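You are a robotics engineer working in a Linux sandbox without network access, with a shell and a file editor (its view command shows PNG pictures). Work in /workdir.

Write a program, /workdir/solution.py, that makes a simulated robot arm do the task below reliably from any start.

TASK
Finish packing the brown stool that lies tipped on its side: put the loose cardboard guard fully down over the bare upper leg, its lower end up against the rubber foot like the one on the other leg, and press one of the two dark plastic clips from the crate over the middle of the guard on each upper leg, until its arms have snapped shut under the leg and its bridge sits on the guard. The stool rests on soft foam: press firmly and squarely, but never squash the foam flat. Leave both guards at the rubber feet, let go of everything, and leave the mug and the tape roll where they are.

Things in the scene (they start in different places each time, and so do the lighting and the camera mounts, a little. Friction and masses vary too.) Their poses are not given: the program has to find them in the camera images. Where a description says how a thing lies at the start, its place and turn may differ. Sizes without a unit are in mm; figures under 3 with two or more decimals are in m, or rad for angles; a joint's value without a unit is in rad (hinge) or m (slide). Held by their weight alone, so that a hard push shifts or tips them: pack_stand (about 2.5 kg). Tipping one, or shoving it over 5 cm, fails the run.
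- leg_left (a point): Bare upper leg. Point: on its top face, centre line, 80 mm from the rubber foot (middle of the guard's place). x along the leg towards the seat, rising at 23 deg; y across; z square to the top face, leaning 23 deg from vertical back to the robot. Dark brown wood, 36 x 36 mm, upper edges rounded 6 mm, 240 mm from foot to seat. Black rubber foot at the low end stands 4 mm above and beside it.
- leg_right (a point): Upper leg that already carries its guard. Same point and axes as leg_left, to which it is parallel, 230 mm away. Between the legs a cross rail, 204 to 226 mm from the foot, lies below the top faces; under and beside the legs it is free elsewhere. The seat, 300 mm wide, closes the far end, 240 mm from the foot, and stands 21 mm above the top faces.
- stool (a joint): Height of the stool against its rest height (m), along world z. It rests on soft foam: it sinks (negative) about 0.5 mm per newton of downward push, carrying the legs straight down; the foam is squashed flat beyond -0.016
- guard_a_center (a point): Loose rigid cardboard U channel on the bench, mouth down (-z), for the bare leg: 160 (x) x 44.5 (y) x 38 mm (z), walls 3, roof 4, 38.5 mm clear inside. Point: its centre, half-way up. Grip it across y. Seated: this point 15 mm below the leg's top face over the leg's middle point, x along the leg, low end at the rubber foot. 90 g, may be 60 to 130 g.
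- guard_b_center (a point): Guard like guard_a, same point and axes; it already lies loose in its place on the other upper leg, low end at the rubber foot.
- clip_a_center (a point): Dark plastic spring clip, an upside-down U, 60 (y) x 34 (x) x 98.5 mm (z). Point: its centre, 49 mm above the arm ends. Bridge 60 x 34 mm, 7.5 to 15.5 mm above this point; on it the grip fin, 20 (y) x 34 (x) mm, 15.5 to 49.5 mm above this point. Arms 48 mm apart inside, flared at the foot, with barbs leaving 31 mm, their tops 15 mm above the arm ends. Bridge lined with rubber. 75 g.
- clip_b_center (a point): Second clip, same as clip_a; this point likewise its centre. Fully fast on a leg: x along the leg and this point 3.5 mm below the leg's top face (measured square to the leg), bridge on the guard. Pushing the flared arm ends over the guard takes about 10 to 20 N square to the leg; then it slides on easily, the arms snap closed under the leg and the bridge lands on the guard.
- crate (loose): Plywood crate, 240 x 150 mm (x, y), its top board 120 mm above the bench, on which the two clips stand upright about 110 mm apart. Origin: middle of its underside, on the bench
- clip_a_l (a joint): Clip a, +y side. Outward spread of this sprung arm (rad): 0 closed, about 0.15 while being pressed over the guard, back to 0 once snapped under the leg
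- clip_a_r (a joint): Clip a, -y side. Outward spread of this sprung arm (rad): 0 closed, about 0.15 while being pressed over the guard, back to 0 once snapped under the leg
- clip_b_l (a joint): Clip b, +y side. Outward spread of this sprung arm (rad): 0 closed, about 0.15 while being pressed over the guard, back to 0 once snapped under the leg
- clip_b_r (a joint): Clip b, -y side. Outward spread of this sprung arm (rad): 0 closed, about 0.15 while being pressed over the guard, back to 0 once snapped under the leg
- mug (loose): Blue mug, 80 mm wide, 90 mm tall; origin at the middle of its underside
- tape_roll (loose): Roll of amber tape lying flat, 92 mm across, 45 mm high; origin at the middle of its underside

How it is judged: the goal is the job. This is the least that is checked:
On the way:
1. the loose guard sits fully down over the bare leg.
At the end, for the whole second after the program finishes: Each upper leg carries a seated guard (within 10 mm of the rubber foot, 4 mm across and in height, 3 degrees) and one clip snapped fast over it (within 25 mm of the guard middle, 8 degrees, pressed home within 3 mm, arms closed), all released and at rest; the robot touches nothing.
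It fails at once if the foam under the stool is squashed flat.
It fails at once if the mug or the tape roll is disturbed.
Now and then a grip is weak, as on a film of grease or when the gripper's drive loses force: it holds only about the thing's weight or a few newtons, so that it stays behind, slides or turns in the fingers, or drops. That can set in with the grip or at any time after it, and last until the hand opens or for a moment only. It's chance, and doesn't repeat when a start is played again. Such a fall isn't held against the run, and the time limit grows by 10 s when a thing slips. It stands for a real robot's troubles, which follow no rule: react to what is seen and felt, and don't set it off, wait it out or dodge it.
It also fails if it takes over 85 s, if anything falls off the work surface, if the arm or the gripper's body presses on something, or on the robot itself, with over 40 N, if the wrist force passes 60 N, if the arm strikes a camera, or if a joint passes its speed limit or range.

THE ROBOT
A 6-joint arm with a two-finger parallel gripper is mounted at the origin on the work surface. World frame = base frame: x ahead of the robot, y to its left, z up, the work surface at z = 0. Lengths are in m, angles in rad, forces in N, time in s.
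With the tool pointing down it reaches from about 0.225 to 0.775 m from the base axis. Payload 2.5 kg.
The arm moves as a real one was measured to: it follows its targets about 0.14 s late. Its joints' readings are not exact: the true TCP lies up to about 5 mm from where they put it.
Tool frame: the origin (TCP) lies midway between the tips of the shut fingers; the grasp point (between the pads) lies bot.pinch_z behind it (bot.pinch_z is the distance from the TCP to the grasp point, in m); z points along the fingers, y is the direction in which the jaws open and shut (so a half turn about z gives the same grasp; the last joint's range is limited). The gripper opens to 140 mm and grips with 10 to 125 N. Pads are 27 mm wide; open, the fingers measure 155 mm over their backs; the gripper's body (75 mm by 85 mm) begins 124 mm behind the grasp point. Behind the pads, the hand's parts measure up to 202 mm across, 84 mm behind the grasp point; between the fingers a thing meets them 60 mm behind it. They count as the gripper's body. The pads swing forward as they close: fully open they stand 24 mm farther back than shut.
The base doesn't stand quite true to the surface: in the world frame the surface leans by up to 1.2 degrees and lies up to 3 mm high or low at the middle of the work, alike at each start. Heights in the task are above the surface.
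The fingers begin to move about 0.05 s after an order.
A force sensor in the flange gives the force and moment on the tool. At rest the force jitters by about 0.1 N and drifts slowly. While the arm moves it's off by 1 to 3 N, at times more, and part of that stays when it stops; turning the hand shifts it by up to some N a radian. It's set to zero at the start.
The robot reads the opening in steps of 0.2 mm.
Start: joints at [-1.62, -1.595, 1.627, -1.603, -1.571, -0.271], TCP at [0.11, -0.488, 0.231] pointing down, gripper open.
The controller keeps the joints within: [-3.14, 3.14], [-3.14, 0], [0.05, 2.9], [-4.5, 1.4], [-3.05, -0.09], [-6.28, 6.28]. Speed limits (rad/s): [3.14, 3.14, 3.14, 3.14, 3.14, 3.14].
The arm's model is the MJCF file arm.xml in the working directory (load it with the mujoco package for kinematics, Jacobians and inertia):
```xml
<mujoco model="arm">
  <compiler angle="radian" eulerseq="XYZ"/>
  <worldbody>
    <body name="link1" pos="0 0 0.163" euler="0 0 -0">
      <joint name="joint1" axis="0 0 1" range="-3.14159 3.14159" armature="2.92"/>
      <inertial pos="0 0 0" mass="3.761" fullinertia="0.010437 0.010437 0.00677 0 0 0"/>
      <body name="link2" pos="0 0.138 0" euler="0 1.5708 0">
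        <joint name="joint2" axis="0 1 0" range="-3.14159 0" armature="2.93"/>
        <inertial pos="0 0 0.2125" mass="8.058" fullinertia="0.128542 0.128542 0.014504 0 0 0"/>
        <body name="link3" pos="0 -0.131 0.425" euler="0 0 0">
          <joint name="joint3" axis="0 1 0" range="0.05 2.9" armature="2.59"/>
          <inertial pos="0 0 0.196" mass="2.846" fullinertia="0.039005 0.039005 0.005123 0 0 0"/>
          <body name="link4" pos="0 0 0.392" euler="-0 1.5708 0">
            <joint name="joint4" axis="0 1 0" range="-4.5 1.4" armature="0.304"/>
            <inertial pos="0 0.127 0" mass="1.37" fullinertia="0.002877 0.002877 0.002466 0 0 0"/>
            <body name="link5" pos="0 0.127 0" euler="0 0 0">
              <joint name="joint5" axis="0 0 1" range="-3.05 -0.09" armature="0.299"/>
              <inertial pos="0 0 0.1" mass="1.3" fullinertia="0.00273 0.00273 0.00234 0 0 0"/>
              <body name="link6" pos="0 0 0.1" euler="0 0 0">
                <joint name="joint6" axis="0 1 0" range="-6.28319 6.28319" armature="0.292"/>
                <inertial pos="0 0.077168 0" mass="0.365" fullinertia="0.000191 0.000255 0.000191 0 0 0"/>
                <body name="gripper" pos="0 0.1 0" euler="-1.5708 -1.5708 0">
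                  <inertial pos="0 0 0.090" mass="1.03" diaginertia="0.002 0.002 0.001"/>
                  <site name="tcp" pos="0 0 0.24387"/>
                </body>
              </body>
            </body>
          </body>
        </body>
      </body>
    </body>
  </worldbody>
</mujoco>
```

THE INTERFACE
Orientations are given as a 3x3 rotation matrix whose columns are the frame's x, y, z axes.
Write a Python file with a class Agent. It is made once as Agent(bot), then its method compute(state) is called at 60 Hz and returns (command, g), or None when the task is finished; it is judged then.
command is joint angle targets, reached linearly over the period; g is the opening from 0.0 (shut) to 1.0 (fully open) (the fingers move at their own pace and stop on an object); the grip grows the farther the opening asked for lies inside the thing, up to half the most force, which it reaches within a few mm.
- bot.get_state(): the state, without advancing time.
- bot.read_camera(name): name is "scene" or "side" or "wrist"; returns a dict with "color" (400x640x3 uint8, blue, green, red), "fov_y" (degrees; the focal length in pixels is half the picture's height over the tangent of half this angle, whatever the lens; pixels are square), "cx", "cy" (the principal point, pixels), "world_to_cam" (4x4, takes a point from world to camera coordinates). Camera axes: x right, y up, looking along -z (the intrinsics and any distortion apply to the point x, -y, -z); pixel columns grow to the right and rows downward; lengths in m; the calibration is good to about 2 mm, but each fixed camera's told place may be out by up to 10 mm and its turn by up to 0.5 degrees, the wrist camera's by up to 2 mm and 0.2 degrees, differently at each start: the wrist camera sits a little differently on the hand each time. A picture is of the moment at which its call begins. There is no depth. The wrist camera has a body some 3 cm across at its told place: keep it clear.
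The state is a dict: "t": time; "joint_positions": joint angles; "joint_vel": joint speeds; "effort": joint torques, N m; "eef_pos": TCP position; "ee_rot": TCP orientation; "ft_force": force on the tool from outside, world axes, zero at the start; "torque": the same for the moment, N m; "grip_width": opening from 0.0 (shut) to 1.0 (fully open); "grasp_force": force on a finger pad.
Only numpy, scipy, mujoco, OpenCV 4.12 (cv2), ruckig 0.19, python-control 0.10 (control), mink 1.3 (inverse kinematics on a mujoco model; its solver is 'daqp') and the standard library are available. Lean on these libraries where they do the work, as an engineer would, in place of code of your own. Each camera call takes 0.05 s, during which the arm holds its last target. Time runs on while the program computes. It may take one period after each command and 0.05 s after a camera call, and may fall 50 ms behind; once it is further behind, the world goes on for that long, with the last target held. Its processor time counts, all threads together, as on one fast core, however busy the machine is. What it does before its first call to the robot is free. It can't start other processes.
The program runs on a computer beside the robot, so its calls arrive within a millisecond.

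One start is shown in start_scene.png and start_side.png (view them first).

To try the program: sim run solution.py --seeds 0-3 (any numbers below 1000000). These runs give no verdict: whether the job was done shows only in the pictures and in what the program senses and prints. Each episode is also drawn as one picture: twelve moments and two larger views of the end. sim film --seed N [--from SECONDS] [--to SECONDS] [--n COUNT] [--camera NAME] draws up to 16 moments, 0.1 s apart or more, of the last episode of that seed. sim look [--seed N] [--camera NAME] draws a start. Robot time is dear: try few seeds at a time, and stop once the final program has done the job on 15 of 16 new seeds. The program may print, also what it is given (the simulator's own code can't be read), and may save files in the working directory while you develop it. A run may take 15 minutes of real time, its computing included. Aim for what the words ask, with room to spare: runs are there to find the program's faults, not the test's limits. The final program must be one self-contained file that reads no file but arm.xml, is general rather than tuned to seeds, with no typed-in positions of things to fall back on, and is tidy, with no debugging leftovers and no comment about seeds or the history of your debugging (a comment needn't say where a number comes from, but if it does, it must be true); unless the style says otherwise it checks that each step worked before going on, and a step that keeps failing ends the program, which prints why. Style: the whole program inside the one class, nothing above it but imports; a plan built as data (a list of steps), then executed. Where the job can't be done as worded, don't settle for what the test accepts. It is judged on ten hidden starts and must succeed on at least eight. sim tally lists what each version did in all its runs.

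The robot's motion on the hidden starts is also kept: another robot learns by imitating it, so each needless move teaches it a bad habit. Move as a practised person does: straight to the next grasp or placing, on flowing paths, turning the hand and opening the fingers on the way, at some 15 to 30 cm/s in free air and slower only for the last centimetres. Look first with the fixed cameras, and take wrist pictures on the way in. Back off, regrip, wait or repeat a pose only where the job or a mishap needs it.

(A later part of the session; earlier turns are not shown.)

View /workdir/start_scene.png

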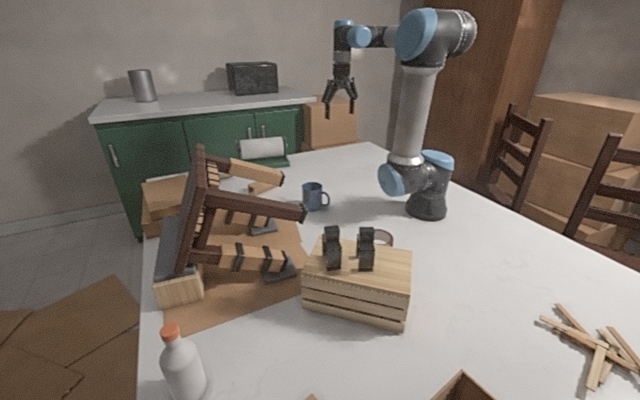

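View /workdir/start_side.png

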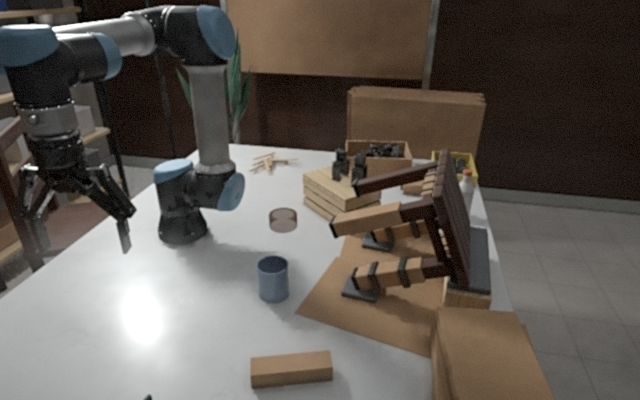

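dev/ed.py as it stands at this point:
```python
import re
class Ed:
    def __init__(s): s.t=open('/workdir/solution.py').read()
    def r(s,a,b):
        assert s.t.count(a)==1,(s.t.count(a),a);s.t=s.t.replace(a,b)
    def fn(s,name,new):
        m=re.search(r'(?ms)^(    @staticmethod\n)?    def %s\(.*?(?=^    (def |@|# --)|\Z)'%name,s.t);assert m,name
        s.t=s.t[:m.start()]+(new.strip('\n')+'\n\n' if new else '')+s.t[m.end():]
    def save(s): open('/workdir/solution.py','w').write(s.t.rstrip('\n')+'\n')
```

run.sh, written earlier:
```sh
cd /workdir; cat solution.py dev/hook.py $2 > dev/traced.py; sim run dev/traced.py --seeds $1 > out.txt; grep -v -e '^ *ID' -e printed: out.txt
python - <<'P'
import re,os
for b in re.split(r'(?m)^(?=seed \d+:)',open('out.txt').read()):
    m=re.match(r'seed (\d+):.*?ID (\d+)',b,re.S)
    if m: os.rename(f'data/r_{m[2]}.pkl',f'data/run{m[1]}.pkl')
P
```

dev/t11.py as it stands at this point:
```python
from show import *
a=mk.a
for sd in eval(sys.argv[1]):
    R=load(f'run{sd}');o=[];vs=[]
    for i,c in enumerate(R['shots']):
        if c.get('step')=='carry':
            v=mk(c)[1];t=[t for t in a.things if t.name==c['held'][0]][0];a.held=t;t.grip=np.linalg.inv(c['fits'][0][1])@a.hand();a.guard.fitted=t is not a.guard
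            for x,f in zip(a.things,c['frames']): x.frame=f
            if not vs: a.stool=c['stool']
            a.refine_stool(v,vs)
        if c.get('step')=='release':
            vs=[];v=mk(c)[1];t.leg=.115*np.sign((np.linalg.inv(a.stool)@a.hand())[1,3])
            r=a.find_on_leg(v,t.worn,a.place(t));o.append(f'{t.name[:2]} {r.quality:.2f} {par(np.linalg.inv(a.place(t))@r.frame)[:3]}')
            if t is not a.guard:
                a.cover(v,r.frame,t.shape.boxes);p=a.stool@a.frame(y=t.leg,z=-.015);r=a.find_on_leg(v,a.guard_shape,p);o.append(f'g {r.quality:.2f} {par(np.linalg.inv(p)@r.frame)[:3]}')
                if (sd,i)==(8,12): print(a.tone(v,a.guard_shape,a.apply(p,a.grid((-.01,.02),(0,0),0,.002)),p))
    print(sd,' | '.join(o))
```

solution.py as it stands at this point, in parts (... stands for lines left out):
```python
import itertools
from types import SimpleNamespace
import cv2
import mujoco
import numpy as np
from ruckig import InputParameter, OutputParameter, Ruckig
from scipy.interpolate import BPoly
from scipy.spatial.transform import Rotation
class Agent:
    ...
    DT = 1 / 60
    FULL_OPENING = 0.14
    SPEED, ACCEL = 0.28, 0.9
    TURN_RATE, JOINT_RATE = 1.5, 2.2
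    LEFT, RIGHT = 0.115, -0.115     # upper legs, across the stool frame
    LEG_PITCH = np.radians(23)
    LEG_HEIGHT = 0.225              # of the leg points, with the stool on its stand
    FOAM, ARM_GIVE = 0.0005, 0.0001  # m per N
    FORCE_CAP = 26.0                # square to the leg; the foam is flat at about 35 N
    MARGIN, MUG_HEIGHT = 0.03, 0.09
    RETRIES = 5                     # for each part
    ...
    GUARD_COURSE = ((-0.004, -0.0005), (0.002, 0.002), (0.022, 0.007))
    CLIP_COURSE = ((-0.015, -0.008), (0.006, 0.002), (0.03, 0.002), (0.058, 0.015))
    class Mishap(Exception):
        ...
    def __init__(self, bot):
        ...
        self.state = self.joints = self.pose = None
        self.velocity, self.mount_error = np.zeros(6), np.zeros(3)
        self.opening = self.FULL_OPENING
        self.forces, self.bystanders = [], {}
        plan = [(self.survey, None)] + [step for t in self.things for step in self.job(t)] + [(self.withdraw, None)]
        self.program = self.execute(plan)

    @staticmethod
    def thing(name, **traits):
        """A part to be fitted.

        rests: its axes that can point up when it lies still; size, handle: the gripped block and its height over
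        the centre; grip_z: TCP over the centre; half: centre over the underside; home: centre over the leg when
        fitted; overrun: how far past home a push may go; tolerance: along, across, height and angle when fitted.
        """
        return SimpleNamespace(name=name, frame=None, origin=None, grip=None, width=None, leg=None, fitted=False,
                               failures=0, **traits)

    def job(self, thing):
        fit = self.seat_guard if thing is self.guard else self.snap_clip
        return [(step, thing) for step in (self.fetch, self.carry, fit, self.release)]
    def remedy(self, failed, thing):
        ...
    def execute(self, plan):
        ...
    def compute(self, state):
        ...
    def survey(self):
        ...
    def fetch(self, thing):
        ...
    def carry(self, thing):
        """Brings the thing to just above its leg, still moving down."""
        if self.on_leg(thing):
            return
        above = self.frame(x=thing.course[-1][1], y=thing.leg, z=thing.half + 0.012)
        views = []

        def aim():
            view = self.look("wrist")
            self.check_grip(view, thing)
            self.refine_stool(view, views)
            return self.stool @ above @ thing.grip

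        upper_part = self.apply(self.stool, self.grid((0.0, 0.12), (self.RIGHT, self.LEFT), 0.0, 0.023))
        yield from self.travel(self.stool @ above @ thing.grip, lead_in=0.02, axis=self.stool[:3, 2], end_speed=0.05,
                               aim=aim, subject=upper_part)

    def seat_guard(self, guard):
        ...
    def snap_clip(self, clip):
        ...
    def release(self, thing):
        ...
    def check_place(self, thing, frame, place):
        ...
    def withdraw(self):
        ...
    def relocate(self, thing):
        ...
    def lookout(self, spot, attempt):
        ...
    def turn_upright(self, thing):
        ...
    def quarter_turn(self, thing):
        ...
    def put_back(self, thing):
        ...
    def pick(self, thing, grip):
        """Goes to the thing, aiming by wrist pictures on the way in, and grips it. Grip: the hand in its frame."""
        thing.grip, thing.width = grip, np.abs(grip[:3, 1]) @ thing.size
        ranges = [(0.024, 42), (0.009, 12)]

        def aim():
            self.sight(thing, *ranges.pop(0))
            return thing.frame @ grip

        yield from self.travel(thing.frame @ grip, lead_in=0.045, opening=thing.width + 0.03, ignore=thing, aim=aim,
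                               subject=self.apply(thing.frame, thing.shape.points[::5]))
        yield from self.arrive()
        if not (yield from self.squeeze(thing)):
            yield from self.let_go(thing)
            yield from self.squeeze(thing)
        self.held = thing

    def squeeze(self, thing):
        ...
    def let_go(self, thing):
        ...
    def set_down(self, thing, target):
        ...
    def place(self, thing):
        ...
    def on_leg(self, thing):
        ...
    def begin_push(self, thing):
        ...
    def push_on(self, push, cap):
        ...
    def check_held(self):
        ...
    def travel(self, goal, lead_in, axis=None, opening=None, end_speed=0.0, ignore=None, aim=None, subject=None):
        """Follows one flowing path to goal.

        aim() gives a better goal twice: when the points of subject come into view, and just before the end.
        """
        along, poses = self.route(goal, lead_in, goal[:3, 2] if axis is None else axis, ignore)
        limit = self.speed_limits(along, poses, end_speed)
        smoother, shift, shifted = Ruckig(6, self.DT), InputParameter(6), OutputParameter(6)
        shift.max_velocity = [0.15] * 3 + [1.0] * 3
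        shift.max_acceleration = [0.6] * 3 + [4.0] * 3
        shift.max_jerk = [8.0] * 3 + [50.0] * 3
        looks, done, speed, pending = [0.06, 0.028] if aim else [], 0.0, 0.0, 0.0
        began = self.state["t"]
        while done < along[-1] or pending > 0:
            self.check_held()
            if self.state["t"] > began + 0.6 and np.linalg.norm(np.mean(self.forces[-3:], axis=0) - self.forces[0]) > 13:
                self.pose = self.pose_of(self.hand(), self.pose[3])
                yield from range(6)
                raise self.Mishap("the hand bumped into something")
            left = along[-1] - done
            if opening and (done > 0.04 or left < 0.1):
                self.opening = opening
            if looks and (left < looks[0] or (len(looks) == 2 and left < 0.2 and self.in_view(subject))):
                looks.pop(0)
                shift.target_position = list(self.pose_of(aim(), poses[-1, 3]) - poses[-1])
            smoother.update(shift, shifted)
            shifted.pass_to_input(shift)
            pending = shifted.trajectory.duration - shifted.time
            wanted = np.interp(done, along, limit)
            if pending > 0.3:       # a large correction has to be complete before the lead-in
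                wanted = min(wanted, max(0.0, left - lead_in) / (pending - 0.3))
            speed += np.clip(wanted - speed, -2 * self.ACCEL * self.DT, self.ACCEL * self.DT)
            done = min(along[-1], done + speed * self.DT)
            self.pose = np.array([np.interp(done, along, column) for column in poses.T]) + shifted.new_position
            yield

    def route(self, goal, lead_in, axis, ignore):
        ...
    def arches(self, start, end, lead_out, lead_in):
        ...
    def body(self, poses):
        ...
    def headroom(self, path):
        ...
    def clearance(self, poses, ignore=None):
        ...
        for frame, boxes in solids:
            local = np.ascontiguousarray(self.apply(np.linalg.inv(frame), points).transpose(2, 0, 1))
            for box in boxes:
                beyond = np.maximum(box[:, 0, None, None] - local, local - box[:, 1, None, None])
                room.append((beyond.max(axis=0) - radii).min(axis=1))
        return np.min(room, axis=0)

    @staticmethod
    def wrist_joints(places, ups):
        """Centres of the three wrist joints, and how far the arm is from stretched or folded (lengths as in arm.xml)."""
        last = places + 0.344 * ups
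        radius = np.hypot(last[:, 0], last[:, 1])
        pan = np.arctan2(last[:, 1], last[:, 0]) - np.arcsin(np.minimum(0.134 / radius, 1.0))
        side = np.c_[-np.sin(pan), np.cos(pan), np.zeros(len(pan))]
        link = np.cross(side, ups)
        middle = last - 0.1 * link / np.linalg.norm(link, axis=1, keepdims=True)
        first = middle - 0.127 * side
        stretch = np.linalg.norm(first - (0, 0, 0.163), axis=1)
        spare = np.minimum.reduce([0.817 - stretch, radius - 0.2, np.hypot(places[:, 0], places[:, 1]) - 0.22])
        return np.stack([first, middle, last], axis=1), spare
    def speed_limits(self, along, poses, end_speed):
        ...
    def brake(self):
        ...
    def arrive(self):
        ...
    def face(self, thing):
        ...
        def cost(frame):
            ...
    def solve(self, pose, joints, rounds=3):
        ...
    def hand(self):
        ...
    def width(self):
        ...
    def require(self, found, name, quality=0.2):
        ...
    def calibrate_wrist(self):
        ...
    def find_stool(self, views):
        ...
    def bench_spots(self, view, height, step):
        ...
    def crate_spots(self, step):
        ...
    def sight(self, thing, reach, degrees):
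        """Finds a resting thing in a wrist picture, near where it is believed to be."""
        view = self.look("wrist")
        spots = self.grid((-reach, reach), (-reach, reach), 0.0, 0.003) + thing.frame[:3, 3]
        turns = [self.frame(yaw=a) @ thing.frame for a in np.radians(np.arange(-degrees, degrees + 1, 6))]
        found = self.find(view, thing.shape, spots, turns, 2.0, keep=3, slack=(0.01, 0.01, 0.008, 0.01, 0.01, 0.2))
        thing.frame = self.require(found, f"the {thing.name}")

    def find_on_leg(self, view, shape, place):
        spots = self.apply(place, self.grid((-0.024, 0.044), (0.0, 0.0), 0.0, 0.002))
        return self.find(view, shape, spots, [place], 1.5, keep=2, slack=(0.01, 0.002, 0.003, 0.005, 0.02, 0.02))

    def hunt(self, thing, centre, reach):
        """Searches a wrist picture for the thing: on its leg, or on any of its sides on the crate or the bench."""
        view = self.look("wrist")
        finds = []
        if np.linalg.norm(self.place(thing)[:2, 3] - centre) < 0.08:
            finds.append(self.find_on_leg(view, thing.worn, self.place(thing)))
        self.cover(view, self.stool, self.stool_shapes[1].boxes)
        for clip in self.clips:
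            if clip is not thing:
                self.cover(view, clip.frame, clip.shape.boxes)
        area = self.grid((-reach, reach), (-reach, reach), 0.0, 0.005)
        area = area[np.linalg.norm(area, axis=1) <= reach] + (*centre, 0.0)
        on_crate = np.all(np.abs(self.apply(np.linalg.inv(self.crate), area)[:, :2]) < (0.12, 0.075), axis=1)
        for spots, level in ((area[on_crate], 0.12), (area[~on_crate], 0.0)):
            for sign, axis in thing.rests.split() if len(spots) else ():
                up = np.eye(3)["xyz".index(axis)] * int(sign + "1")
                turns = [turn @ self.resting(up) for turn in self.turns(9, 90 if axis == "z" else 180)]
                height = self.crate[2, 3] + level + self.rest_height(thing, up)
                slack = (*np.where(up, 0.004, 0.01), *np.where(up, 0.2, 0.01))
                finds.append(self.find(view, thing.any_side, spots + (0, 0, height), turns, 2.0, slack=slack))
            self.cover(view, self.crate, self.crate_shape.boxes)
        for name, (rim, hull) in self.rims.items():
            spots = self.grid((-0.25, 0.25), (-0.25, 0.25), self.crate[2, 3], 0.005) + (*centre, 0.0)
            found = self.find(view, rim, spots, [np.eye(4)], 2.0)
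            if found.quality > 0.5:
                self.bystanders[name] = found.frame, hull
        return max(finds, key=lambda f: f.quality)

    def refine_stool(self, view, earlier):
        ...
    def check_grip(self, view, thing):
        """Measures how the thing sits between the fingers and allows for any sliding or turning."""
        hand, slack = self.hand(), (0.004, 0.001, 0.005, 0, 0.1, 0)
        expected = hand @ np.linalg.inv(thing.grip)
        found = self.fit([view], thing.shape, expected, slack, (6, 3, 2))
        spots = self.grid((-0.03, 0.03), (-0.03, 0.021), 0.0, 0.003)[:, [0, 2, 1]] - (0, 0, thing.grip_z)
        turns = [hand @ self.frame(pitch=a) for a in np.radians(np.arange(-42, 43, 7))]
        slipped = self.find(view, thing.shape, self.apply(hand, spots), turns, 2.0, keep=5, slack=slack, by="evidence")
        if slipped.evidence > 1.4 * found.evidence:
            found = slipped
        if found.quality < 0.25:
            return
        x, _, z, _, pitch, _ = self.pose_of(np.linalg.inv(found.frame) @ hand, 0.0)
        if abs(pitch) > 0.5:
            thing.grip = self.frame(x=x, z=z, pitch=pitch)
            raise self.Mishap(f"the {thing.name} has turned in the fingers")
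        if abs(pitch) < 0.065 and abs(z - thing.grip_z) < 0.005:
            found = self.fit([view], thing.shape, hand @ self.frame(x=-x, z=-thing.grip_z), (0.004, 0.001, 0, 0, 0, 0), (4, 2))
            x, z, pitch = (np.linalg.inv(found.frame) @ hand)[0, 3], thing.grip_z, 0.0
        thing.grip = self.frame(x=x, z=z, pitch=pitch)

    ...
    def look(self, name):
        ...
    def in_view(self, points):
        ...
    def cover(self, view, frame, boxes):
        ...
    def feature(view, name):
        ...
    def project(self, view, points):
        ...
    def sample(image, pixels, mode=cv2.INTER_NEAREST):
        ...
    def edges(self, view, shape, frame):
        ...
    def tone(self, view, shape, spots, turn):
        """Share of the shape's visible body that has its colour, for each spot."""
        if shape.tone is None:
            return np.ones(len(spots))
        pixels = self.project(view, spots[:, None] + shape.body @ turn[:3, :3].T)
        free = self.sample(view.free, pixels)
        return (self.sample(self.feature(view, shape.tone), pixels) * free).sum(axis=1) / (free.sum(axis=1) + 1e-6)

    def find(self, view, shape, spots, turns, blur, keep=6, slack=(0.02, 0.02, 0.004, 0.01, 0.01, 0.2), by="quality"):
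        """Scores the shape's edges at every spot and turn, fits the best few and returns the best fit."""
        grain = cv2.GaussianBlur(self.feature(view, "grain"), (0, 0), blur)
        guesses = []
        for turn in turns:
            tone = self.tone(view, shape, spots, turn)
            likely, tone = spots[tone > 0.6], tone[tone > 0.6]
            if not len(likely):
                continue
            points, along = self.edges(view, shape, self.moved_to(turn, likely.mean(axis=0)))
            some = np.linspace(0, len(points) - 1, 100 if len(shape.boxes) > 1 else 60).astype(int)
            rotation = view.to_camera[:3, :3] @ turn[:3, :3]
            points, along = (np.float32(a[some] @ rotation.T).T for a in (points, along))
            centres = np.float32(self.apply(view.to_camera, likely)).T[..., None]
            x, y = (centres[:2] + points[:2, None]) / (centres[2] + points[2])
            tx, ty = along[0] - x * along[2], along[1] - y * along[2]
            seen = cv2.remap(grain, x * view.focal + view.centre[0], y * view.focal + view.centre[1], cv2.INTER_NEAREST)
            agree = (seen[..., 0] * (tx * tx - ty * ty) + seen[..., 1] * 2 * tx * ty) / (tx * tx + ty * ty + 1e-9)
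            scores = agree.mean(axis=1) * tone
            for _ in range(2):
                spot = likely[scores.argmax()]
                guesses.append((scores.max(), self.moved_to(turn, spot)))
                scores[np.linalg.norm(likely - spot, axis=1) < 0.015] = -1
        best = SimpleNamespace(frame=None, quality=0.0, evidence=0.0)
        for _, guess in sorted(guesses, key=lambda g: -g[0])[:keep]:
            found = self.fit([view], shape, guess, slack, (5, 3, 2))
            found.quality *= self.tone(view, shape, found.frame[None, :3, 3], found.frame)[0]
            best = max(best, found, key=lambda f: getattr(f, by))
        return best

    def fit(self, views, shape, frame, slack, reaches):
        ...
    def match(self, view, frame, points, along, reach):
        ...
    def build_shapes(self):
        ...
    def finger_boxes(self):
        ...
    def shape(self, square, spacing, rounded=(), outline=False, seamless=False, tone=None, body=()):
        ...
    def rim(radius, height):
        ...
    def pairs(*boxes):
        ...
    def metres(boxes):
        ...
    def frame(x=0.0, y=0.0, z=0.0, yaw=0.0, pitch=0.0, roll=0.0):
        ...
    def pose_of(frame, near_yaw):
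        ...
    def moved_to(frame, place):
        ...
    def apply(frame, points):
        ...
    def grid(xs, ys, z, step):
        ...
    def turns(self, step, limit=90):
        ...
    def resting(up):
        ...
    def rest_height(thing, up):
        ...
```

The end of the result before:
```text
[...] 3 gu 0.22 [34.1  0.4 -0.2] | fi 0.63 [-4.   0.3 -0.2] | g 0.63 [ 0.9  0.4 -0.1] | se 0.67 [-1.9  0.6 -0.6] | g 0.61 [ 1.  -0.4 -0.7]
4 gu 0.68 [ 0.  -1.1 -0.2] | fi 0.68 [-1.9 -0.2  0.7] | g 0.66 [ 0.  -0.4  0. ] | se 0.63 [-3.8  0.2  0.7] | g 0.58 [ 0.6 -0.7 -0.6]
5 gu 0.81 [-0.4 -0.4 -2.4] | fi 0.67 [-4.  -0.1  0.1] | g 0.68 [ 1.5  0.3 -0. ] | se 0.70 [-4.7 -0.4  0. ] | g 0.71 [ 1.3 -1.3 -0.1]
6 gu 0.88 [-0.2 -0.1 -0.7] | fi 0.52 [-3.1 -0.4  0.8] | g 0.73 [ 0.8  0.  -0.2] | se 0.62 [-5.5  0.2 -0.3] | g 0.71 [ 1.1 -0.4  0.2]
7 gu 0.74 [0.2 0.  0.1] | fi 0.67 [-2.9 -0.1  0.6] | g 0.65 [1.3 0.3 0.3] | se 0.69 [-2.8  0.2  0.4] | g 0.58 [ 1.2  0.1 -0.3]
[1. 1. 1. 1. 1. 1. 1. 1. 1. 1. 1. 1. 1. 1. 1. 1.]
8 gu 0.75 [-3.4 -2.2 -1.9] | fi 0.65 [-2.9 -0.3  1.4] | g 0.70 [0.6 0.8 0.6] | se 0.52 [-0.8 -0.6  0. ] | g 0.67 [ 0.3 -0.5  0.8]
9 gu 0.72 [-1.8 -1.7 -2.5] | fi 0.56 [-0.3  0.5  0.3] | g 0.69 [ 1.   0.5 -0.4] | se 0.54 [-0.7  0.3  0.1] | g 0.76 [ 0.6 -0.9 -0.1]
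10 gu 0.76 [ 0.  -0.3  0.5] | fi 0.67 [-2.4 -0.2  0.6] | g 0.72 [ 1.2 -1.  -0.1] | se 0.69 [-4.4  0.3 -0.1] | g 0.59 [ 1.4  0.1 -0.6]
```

```bash
cd /workdir/dev; python - <<'E'
from ed import Ed
e=Ed()
e.fn('refine_stool','''
    def refine_stool(self, view, first):
        """Fits the stool to a wrist picture. The first of an approach, which shows more of it, settles its turn."""
        view.maps.clear()
        for thing in self.things:
            if thing is self.held:
                self.cover(view, self.hand() @ np.linalg.inv(thing.grip), thing.shape.boxes)
            elif thing is not self.guard:
                self.cover(view, thing.frame, thing.shape.boxes)
        step, yaws = (0.004, (-0.02, 0.0, 0.02)) if first and not self.guard.fitted else (0.0015, (0.0,))
        span = (-5 * step, 5 * step)
        spots = np.vstack([self.grid(span, span, z * step, step) for z in (-3, -1.5, 0, 1.5, 3)])
        found = self.find(view, self.stool_shapes[self.guard.fitted], self.apply(self.stool, spots),
                          [self.stool @ self.frame(yaw=a) for a in yaws], 600 * step, keep=2, hunch=self.stool,
                          slack=(0.01, 0.01, 0.01) + ((0.02, 0.02, 0.03) if first else (0.001, 0.001, 0.002)))
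        self.stool = self.require(found, "the stool")
''')
e.r("        views = []\n\n        def aim():","\n        def aim(first):")
e.r("self.refine_stool(view, views)","self.refine_stool(view, first)")
e.r("        ranges = [(0.024, 42), (0.009, 12)]\n\n        def aim():\n            self.sight(thing, *ranges.pop(0))","\n        def aim(first):\n            self.sight(thing, reach=0.024 if first else 0.009, degrees=42 if first else 18)")
e.r("self.pose_of(aim(), ","self.pose_of(aim(first=bool(looks)), ")
e.r('''slack=(0.02, 0.02, 0.004, 0.01, 0.01, 0.2), by="quality"):
        """Scores the shape's edges at every spot and turn, fits the best few and returns the best fit."""''','''hunch=None, by="quality",
             slack=(0.02, 0.02, 0.004, 0.01, 0.01, 0.2)):
        """Scores the shape's edges at every spot and turn, fits the best few and the hunch, and returns the best fit."""''')
e.r("        guesses = []\n","        guesses = [] if hunch is None else [(np.inf, hunch)]\n")
e.r("key=lambda g: -g[0])[:keep]","key=lambda g: -g[0])[:keep + (hunch is not None)]")
e.r("[place], 1.5, keep=2, slack=","[place], 1.5, keep=2, hunch=place,\n                         slack=")
e.r("turns, 2.0, keep=3, slack=(0.01, 0.01, 0.008","turns, 2.0, keep=3, hunch=thing.frame,\n                          slack=(0.01, 0.01, 0.008")
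e.r("slack=(0.01, 0.01, 0.008, 0.01, 0.01, 0.2))","slack=self.resting_slack(thing.frame[2, :3], 0.008))")
e.r("""                slack = (*np.where(up, 0.004, 0.01), *np.where(up, 0.2, 0.01))
                finds.append(self.find(view, thing.any_side, spots + (0, 0, height), turns, 2.0, slack=slack))""","""                finds.append(self.find(view, thing.any_side, spots + (0, 0, height), turns, 2.0,
                                       slack=self.resting_slack(up, 0.003)))""")
e.r("    @staticmethod\n    def rest_height","""    @staticmethod
    def resting_slack(up, height):
        \"\"\"Slack for fitting a thing that lies with its axis up pointing upward.\"\"\"
        vertical = np.abs(up) > 0.7
        return (*np.where(vertical, height, 0.01), *np.where(vertical, 0.2, 0.01))

    @staticmethod
    def rest_height""")
e.r("slipped.evidence > 1.4 *","slipped.evidence > 1.6 *")
e.save()
E
sed -i 's/a.refine_stool(v,vs)/a.refine_stool(v,not vs);vs.append(1)/; /(8,12)/d' t11.py; python t11.py "range(11)"; bash run.sh 7-8
```

```text
0 gu 0.88 [-0.4  0.4 -0.4] | fi 0.65 [-5.6  0.4  0.5] | g 0.83 [1.2 0.6 0.4] | se 0.70 [-3.2 -0.1  0.5] | g 0.59 [ 0.6 -0.9 -0.3]
1 gu 0.90 [ 0.3 -0.6  0.5] | fi 0.60 [-3.3 -0.3  0.2] | g 0.70 [ 0.2 -0.8  0.1] | se 0.57 [-2.5 -0.4 -0.8] | g 0.75 [ 0.2 -0.5  0.2]
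2 gu 0.78 [ 0.6  0.4 -0.4] | fi 0.70 [-1.2 -1.1  0.2] | g 0.69 [0.5 0.8 0.6] | se 0.56 [-0.8  0.4  0.1] | g 0.65 [ 1.6 -0.3  0.1]
3 gu 0.74 [-0.4 -0.1 -0.5] | fi 0.64 [-4.1  0.2 -0.1] | g 0.64 [0.9 0.3 0.2] | se 0.67 [-2.2  0.6 -0.5] | g 0.62 [ 0.7 -0.4 -0.9]
4 gu 0.68 [-0.1 -1.3  0.1] | fi 0.67 [-2.2  0.2  0.7] | g 0.66 [-0.3 -0.  -0.2] | se 0.61 [-4.3  0.4  0.9] | g 0.58 [ 0.2 -0.5 -1. ]
5 gu 0.81 [ 0.1 -0.  -1.3] | fi 0.68 [-4.  -0.2  0.3] | g 0.68 [1.4 0.2 0.2] | se 0.70 [-5.  -0.4  0.1] | g 0.72 [ 1.  -1.3 -0.5]
6 gu 0.88 [-0.4  0.  -1.3] | fi 0.53 [-3.  -0.3  0.8] | g 0.73 [ 0.8  0.1 -0.2] | se 0.62 [-5.9  0.2 -0.2] | g 0.71 [ 0.7 -0.3 -0. ]
7 gu 0.74 [0.4 0.1 0.3] | fi 0.66 [-2.9 -0.1  0.6] | g 0.65 [1.3 0.3 0.3] | se 0.69 [-3.1  0.3  0.5] | g 0.58 [ 0.9  0.2 -0.7]
8 gu 0.76 [-0.2 -0.5 -0.7] | fi 0.64 [-2.9 -0.2  1.6] | g 0.70 [0.6 0.8 0.5] | se 0.52 [-0.7 -0.7 -0. ] | g 0.67 [ 0.4 -0.7  1.1]
9 gu 0.73 [-0.4 -1.2 -2.2] | fi 0.55 [-0.4  0.6  0.1] | g 0.70 [ 1.1  0.8 -0.1] | se 0.54 [-0.5  0.2  0.2] | g 0.75 [ 0.6 -0.9  0. ]
10 gu 0.76 [ 0.1 -0.2  0.5] | fi 0.67 [-2.3 -0.2  0.6] | g 0.72 [ 1.3 -1.  -0.1] | se 0.69 [-4.6  0.2 -0.1] | g 0.59 [ 1.2  0.  -0.6]
seed 7: ran (27.12 s, 0.64 s of it while the program computed)
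  peaks (forces smoothed over 0.04 s; joint_speed as a share of its limit): {'wrist_N': 21.34, 'joint_speed': 0.35}
    0.73 stool [538.2, 112.2, 227.9, -5.3, 22.3, 1.2] mount [-0.1 -0.5  0. ]
    9.19 seat_guard dur 1.4 Fmax [1.6 1.4 5.6] gap end 2.1 min 1.7 xy [-3.  0.]
    9.38   placed guard [0.3, -0.0, 0.3, -0.1, -0.2, -0.0] q0.74
    16.57 snap_clip dur 1.8 Fmax [ 3.4  1.7 22.6] gap end 4.9 min 3.9 xy [-2.8 -0. ]
    16.76   placed first clip [-3.7, 0.1, 0.7, 0.4, 0.2, 0.0] q0.65
    16.76   placed guard [0.6, -0.2, -0.1, 0.0, -0.1, 0.0] q0.66
    24.73 snap_clip dur 1.8 Fmax [ 2.7  3.3 19.4] gap end 0.8 min -0.5 xy [-1.6 -0. ]
    24.91   placed second clip [-3.4, -0.2, 0.2, 0.2, 0.1, 0.0] q0.67
    24.91   placed guard [0.4, 0.3, -1.6, -0.1, 0.2, -0.0] q0.58
    Done: both upper legs carry a guard and a clip.
seed 8: ran (24.71 s, 0.69 s of it while the program computed)
  peaks (forces smoothed over 0.04 s; joint_speed as a share of its limit): {'wrist_N': 13.96, 'joint_speed': 0.47}
    0.86 stool [588.0, -28.8, 221.3, 4.5, 23.0, 1.2] mount [-0.5 -0.4  0. ]
    8.41 seat_guard dur 1.5 Fmax [1.7 3.6 5.7] gap end 1.9 min 1.5 xy [-3.2 -0.1]
    8.59   placed guard [-0.3, -0.5, 1.6, 0.0, -0.4, 0.0] q0.84
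    15.32 snap_clip dur 1.7 Fmax [ 3.   1.  15.1] gap end -0.0 min -1.0 xy [-0.2 -0. ]
    15.51   placed first clip [-1.6, -0.3, 0.9, 0.1, 0.2, 0.0] q0.67
    15.51   placed guard [0.4, 0.9, 0.5, 0.0, -0.1, -0.0] q0.69
    22.31 snap_clip dur 1.6 Fmax [ 3.1  1.6 14.7] gap end 2.1 min 1.4 xy [0. 0.]
    22.49   placed second clip [-1.7, -0.4, 0.2, 0.2, -0.0, 0.0] q0.69
    22.49   placed guard [0.4, -0.1, 0.2, -0.2, -0.2, 0.0] q0.63
    Done: both upper legs carry a guard and a clip.
seed 7 drawn, picture: /workdir/pics/film_37_7.png
seed 8 drawn, picture: /workdir/pics/film_37_8.png
2 run
```

```bash
cd /workdir/dev; cat > drop.py <<'E'

Traced=Agent
class Agent(Traced):
    t0=None;plan_=None
    def compute(s,st):
        r=super().compute(st)
        if r is None: return r
        if s.plan_ is None:
            g=np.random.default_rng(int(abs(s.bot.shots[1]['world_to_cam'][0][3])*1e7));s.plan_=(g.choice([0,0,1,1,2]),g.uniform(.15,1.7));print('INJECT',s.plan_)
        if s.t0 is None and s.stepname=='carry' and s.held is s.things[s.plan_[0]]: s.t0=st['t']+s.plan_[1]
        if s.t0 and s.t0<st['t']<s.t0+.15: return r[0],r[1]+.015/.14
        return r
E
cat > tug.py <<'E'

Dropper=Agent
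class Agent(Dropper):
    def let_go(s,th):
        if s.stepname=='release' and th is not s.guard:
            p=s.pose.copy();up=s.stool[:3,2];F=[]
            for k in list(range(50))+list(range(50,0,-2))+[0]*15:
                s.pose=p+np.r_[0,0,k*.0002,0,0,0];F.append(s.forces[-1][2]);yield
            s.say('TUG Fz',np.round(F[:60:5],1))
        yield from super().let_go(th)
E
bash run.sh 11-14 "dev/drop.py dev/tug.py"
```

```text
seed 11: ran (32.18 s, 0.8 s of it while the program computed)
  peaks (forces smoothed over 0.04 s; joint_speed as a share of its limit): {'wrist_N': 15.81, 'joint_speed': 0.53}
    INJECT (np.int64(0), 0.5214733006083243)
    0.74 stool [541.4, 92.3, 231.2, -8.3, 22.6, 1.2] mount [-1.5 -1.8  0. ]
    5.66   WEAK carry
    5.8 s: carry failed: the guard is no longer in the fingers.
    6.16   HUNT shot 5 [0.367 0.279] 0.05 q0.81 (array([388., 293.,  20.]), array([-0.,  0.,  1.])) [0.81, 0.48, 0.76, 0.47] ['mug', 'tape']
    12.02 seat_guard dur 1.5 Fmax [1.3 1.8 5.9] gap end 1.9 min 1.3 xy [-3.  0.]
    12.20   placed guard [-0.4, 0.2, 1.3, 0.1, -0.3, -0.0] q0.71
    19.60 snap_clip dur 1.5 Fmax [ 3.   1.4 14.6] gap end 4.9 min 3.9 xy [ 0. -0.]
    21.10 TUG Fz [ 3.1  0.3 -0.4 -2.1 -2.7 -4.2 -6.3 -6.8 -8.5 -9.6 -9.5 -0.2]
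    21.28   placed first clip [-0.4, -0.2, 0.9, 0.1, 0.0, 0.0] q0.72
    21.28   placed guard [-2.1, -0.1, 1.7, -0.2, -0.1, 0.0] q0.79
    28.28 snap_clip dur 1.6 Fmax [ 3.9  2.6 18.5] gap end 5.1 min 3.8 xy [-0.6 -0. ]
    29.78 TUG Fz [  4.4   1.5  -0.   -0.2  -2.4  -4.   -4.8  -6.5  -7.7  -8.4  -9.8 -10. ]
    29.97   placed second clip [-2.6, -0.4, 0.9, 0.3, 0.3, 0.0] q0.70
    29.97   placed guard [-1.0, -1.0, -0.5, 0.7, 0.1, 0.0] q0.54
    Done: both upper legs carry a guard and a clip.
seed 12: ran (31.89 s, 0.76 s of it while the program computed)
  peaks (forces smoothed over 0.04 s; joint_speed as a share of its limit): {'wrist_N': 16.25, 'joint_speed': 0.48}
    INJECT (np.int64(0), 0.24066336428652402)
    0.78 stool [475.3, -55.2, 223.1, -5.6, 22.8, 0.8] mount [ 0.7 -0.7  0. ]
    5.76   WEAK carry
    5.9 s: carry failed: the guard is no longer in the fingers.
    6.26   HUNT shot 5 [0.4   0.379] 0.05 q0.84 (array([385., 377.,  18.]), array([-0., -0.,  1.])) [0.84, 0.52, 0.69, 0.44] ['mug', 'tape']
    11.93 seat_guard dur 1.5 Fmax [2.6 1.5 4.6] gap end 1.1 min 0.7 xy [-3.2 -0. ]
    12.11   placed guard [-0.2, -0.4, -0.6, 0.0, -0.5, -0.0] q0.86
    19.29 snap_clip dur 1.7 Fmax [ 3.3  1.8 17.8] gap end 2.0 min 1.0 xy [-0.2 -0. ]
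    20.79 TUG Fz [  3.    1.   -0.4  -1.   -1.2  -2.9  -4.8  -6.6  -7.7  -8.8 -10.4 -10.5]
    20.98   placed first clip [-2.5, -0.2, 0.5, 0.0, 0.2, 0.0] q0.67
    20.98   placed guard [-0.4, -0.3, -0.1, 0.3, -0.1, -0.0] q0.77
    27.99 snap_clip dur 1.6 Fmax [ 3.3  1.  15. ] gap end 4.6 min 3.5 xy [0. 0.]
    29.49 TUG Fz [  1.8  -0.1  -0.7  -1.   -2.7  -4.7  -5.3  -6.4  -7.6  -9.5 -10.1  -9.7]
    29.68   placed second clip [-0.4, -0.4, 0.4, 0.0, 0.2, 0.0] q0.66
    29.68   placed guard [-1.9, -1.5, 0.2, 0.4, -0.1, 0.0] q0.71
    Done: both upper legs carry a guard and a clip.
seed 13: stopped at 18.07 s: the arm or the gripper's body pressed on something with over 40 N (gripper body on mug_c2) (18.07 s, 1.33 s of it while the program computed)
  peaks (forces smoothed over 0.04 s; joint_speed as a share of its limit): {'wrist_N': 58.97, 'joint_speed': 0.69}
    INJECT (np.int64(1), 1.0749671351287546)
    0.68 stool [608.9, 79.1, 228.0, -4.7, 22.8, 1.2] mount [ 0.1 -2.1  0. ]
    8.91 seat_guard dur 1.5 Fmax [2.  1.2 5.1] gap end 0.7 min -0.0 xy [-3.  0.]
    9.09   placed guard [-0.3, -0.1, -0.6, 0.0, -0.3, -0.0] q0.82
    13.91   WEAK carry
    14.1 s: carry failed: the first clip is no longer in the fingers.
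    14.41   HUNT shot 10 [ 0.562 -0.116] 0.05 q0.26 (array([608., -97.,  47.]), array([0., 0., 1.])) [0.26, 0.18, 0.22] []
    15.67   HUNT shot 11 [ 0.562 -0.116] 0.18 q0.69 (array([ 510., -197.,   15.]), array([ 1., -0., -0.])) [0.33, 0.69, 0.34] ['mug', 'tape']
seed 14: ran (33.58 s, 0.82 s of it while the program computed)
  peaks (forces smoothed over 0.04 s; joint_speed as a share of its limit): {'wrist_N': 23.47, 'joint_speed': 0.6}
    INJECT (np.int64(0), 0.203614132395815)
    0.72 stool [593.7, 32.1, 218.4, 5.5, 22.7, 1.9] mount [-0.7 -1.4  0. ]
    5.45   WEAK carry
    5.6 s: carry failed: the guard is no longer in the fingers.
    5.95   HUNT shot 5 [0.44  0.294] 0.05 q0.73 (array([433., 296.,  19.]), array([-0.,  0.,  1.])) [0.73, 0.33, 0.63, 0.33] ['mug', 'tape']
    11.24 seat_guard dur 1.4 Fmax [2.6 0.9 5.1] gap end 1.2 min 0.9 xy [-3. -0.]
    11.43   placed guard [-0.3, 0.1, -0.8, 0.1, -0.4, -0.0] q0.84
    19.84 snap_clip dur 1.8 Fmax [ 6.9  2.  23.5] gap end 5.0 min 3.9 xy [-4.4  0. ]
    21.34 TUG Fz [  1.9   0.2  -1.3  -1.3  -3.2  -4.2  -6.5  -7.3  -8.8 -10.   -7.7 -11.6]
    21.52   placed first clip [-5.6, -0.1, -0.5, -0.0, -0.1, 0.0] q0.63
    21.52   placed guard [0.2, -0.3, -0.8, 0.1, -0.1, 0.0] q0.83
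    29.62 snap_clip dur 1.9 Fmax [ 5.3  1.6 23.3] gap end 4.2 min 3.2 xy [-3.8 -0. ]
    31.12 TUG Fz [  2.7  -0.2  -1.1  -2.2  -3.1  -4.8  -6.6  -7.7  -9.  -10.3 -11.5 -12.1]
    31.31   placed second clip [-5.7, -0.1, -0.4, 0.0, -0.1, 0.0] q0.62
    31.31   placed guard [-0.6, -1.3, 0.9, 0.4, -0.3, 0.0] q0.67
    Done: both upper legs carry a guard and a clip.
seed 11 drawn, picture: /workdir/pics/film_41_11.png
seed 12 drawn, picture: /workdir/pics/film_41_12.png
seed 13 drawn, picture: /workdir/pics/film_41_13.png
seed 14 drawn, picture: /workdir/pics/film_41_14.png
4 run
```

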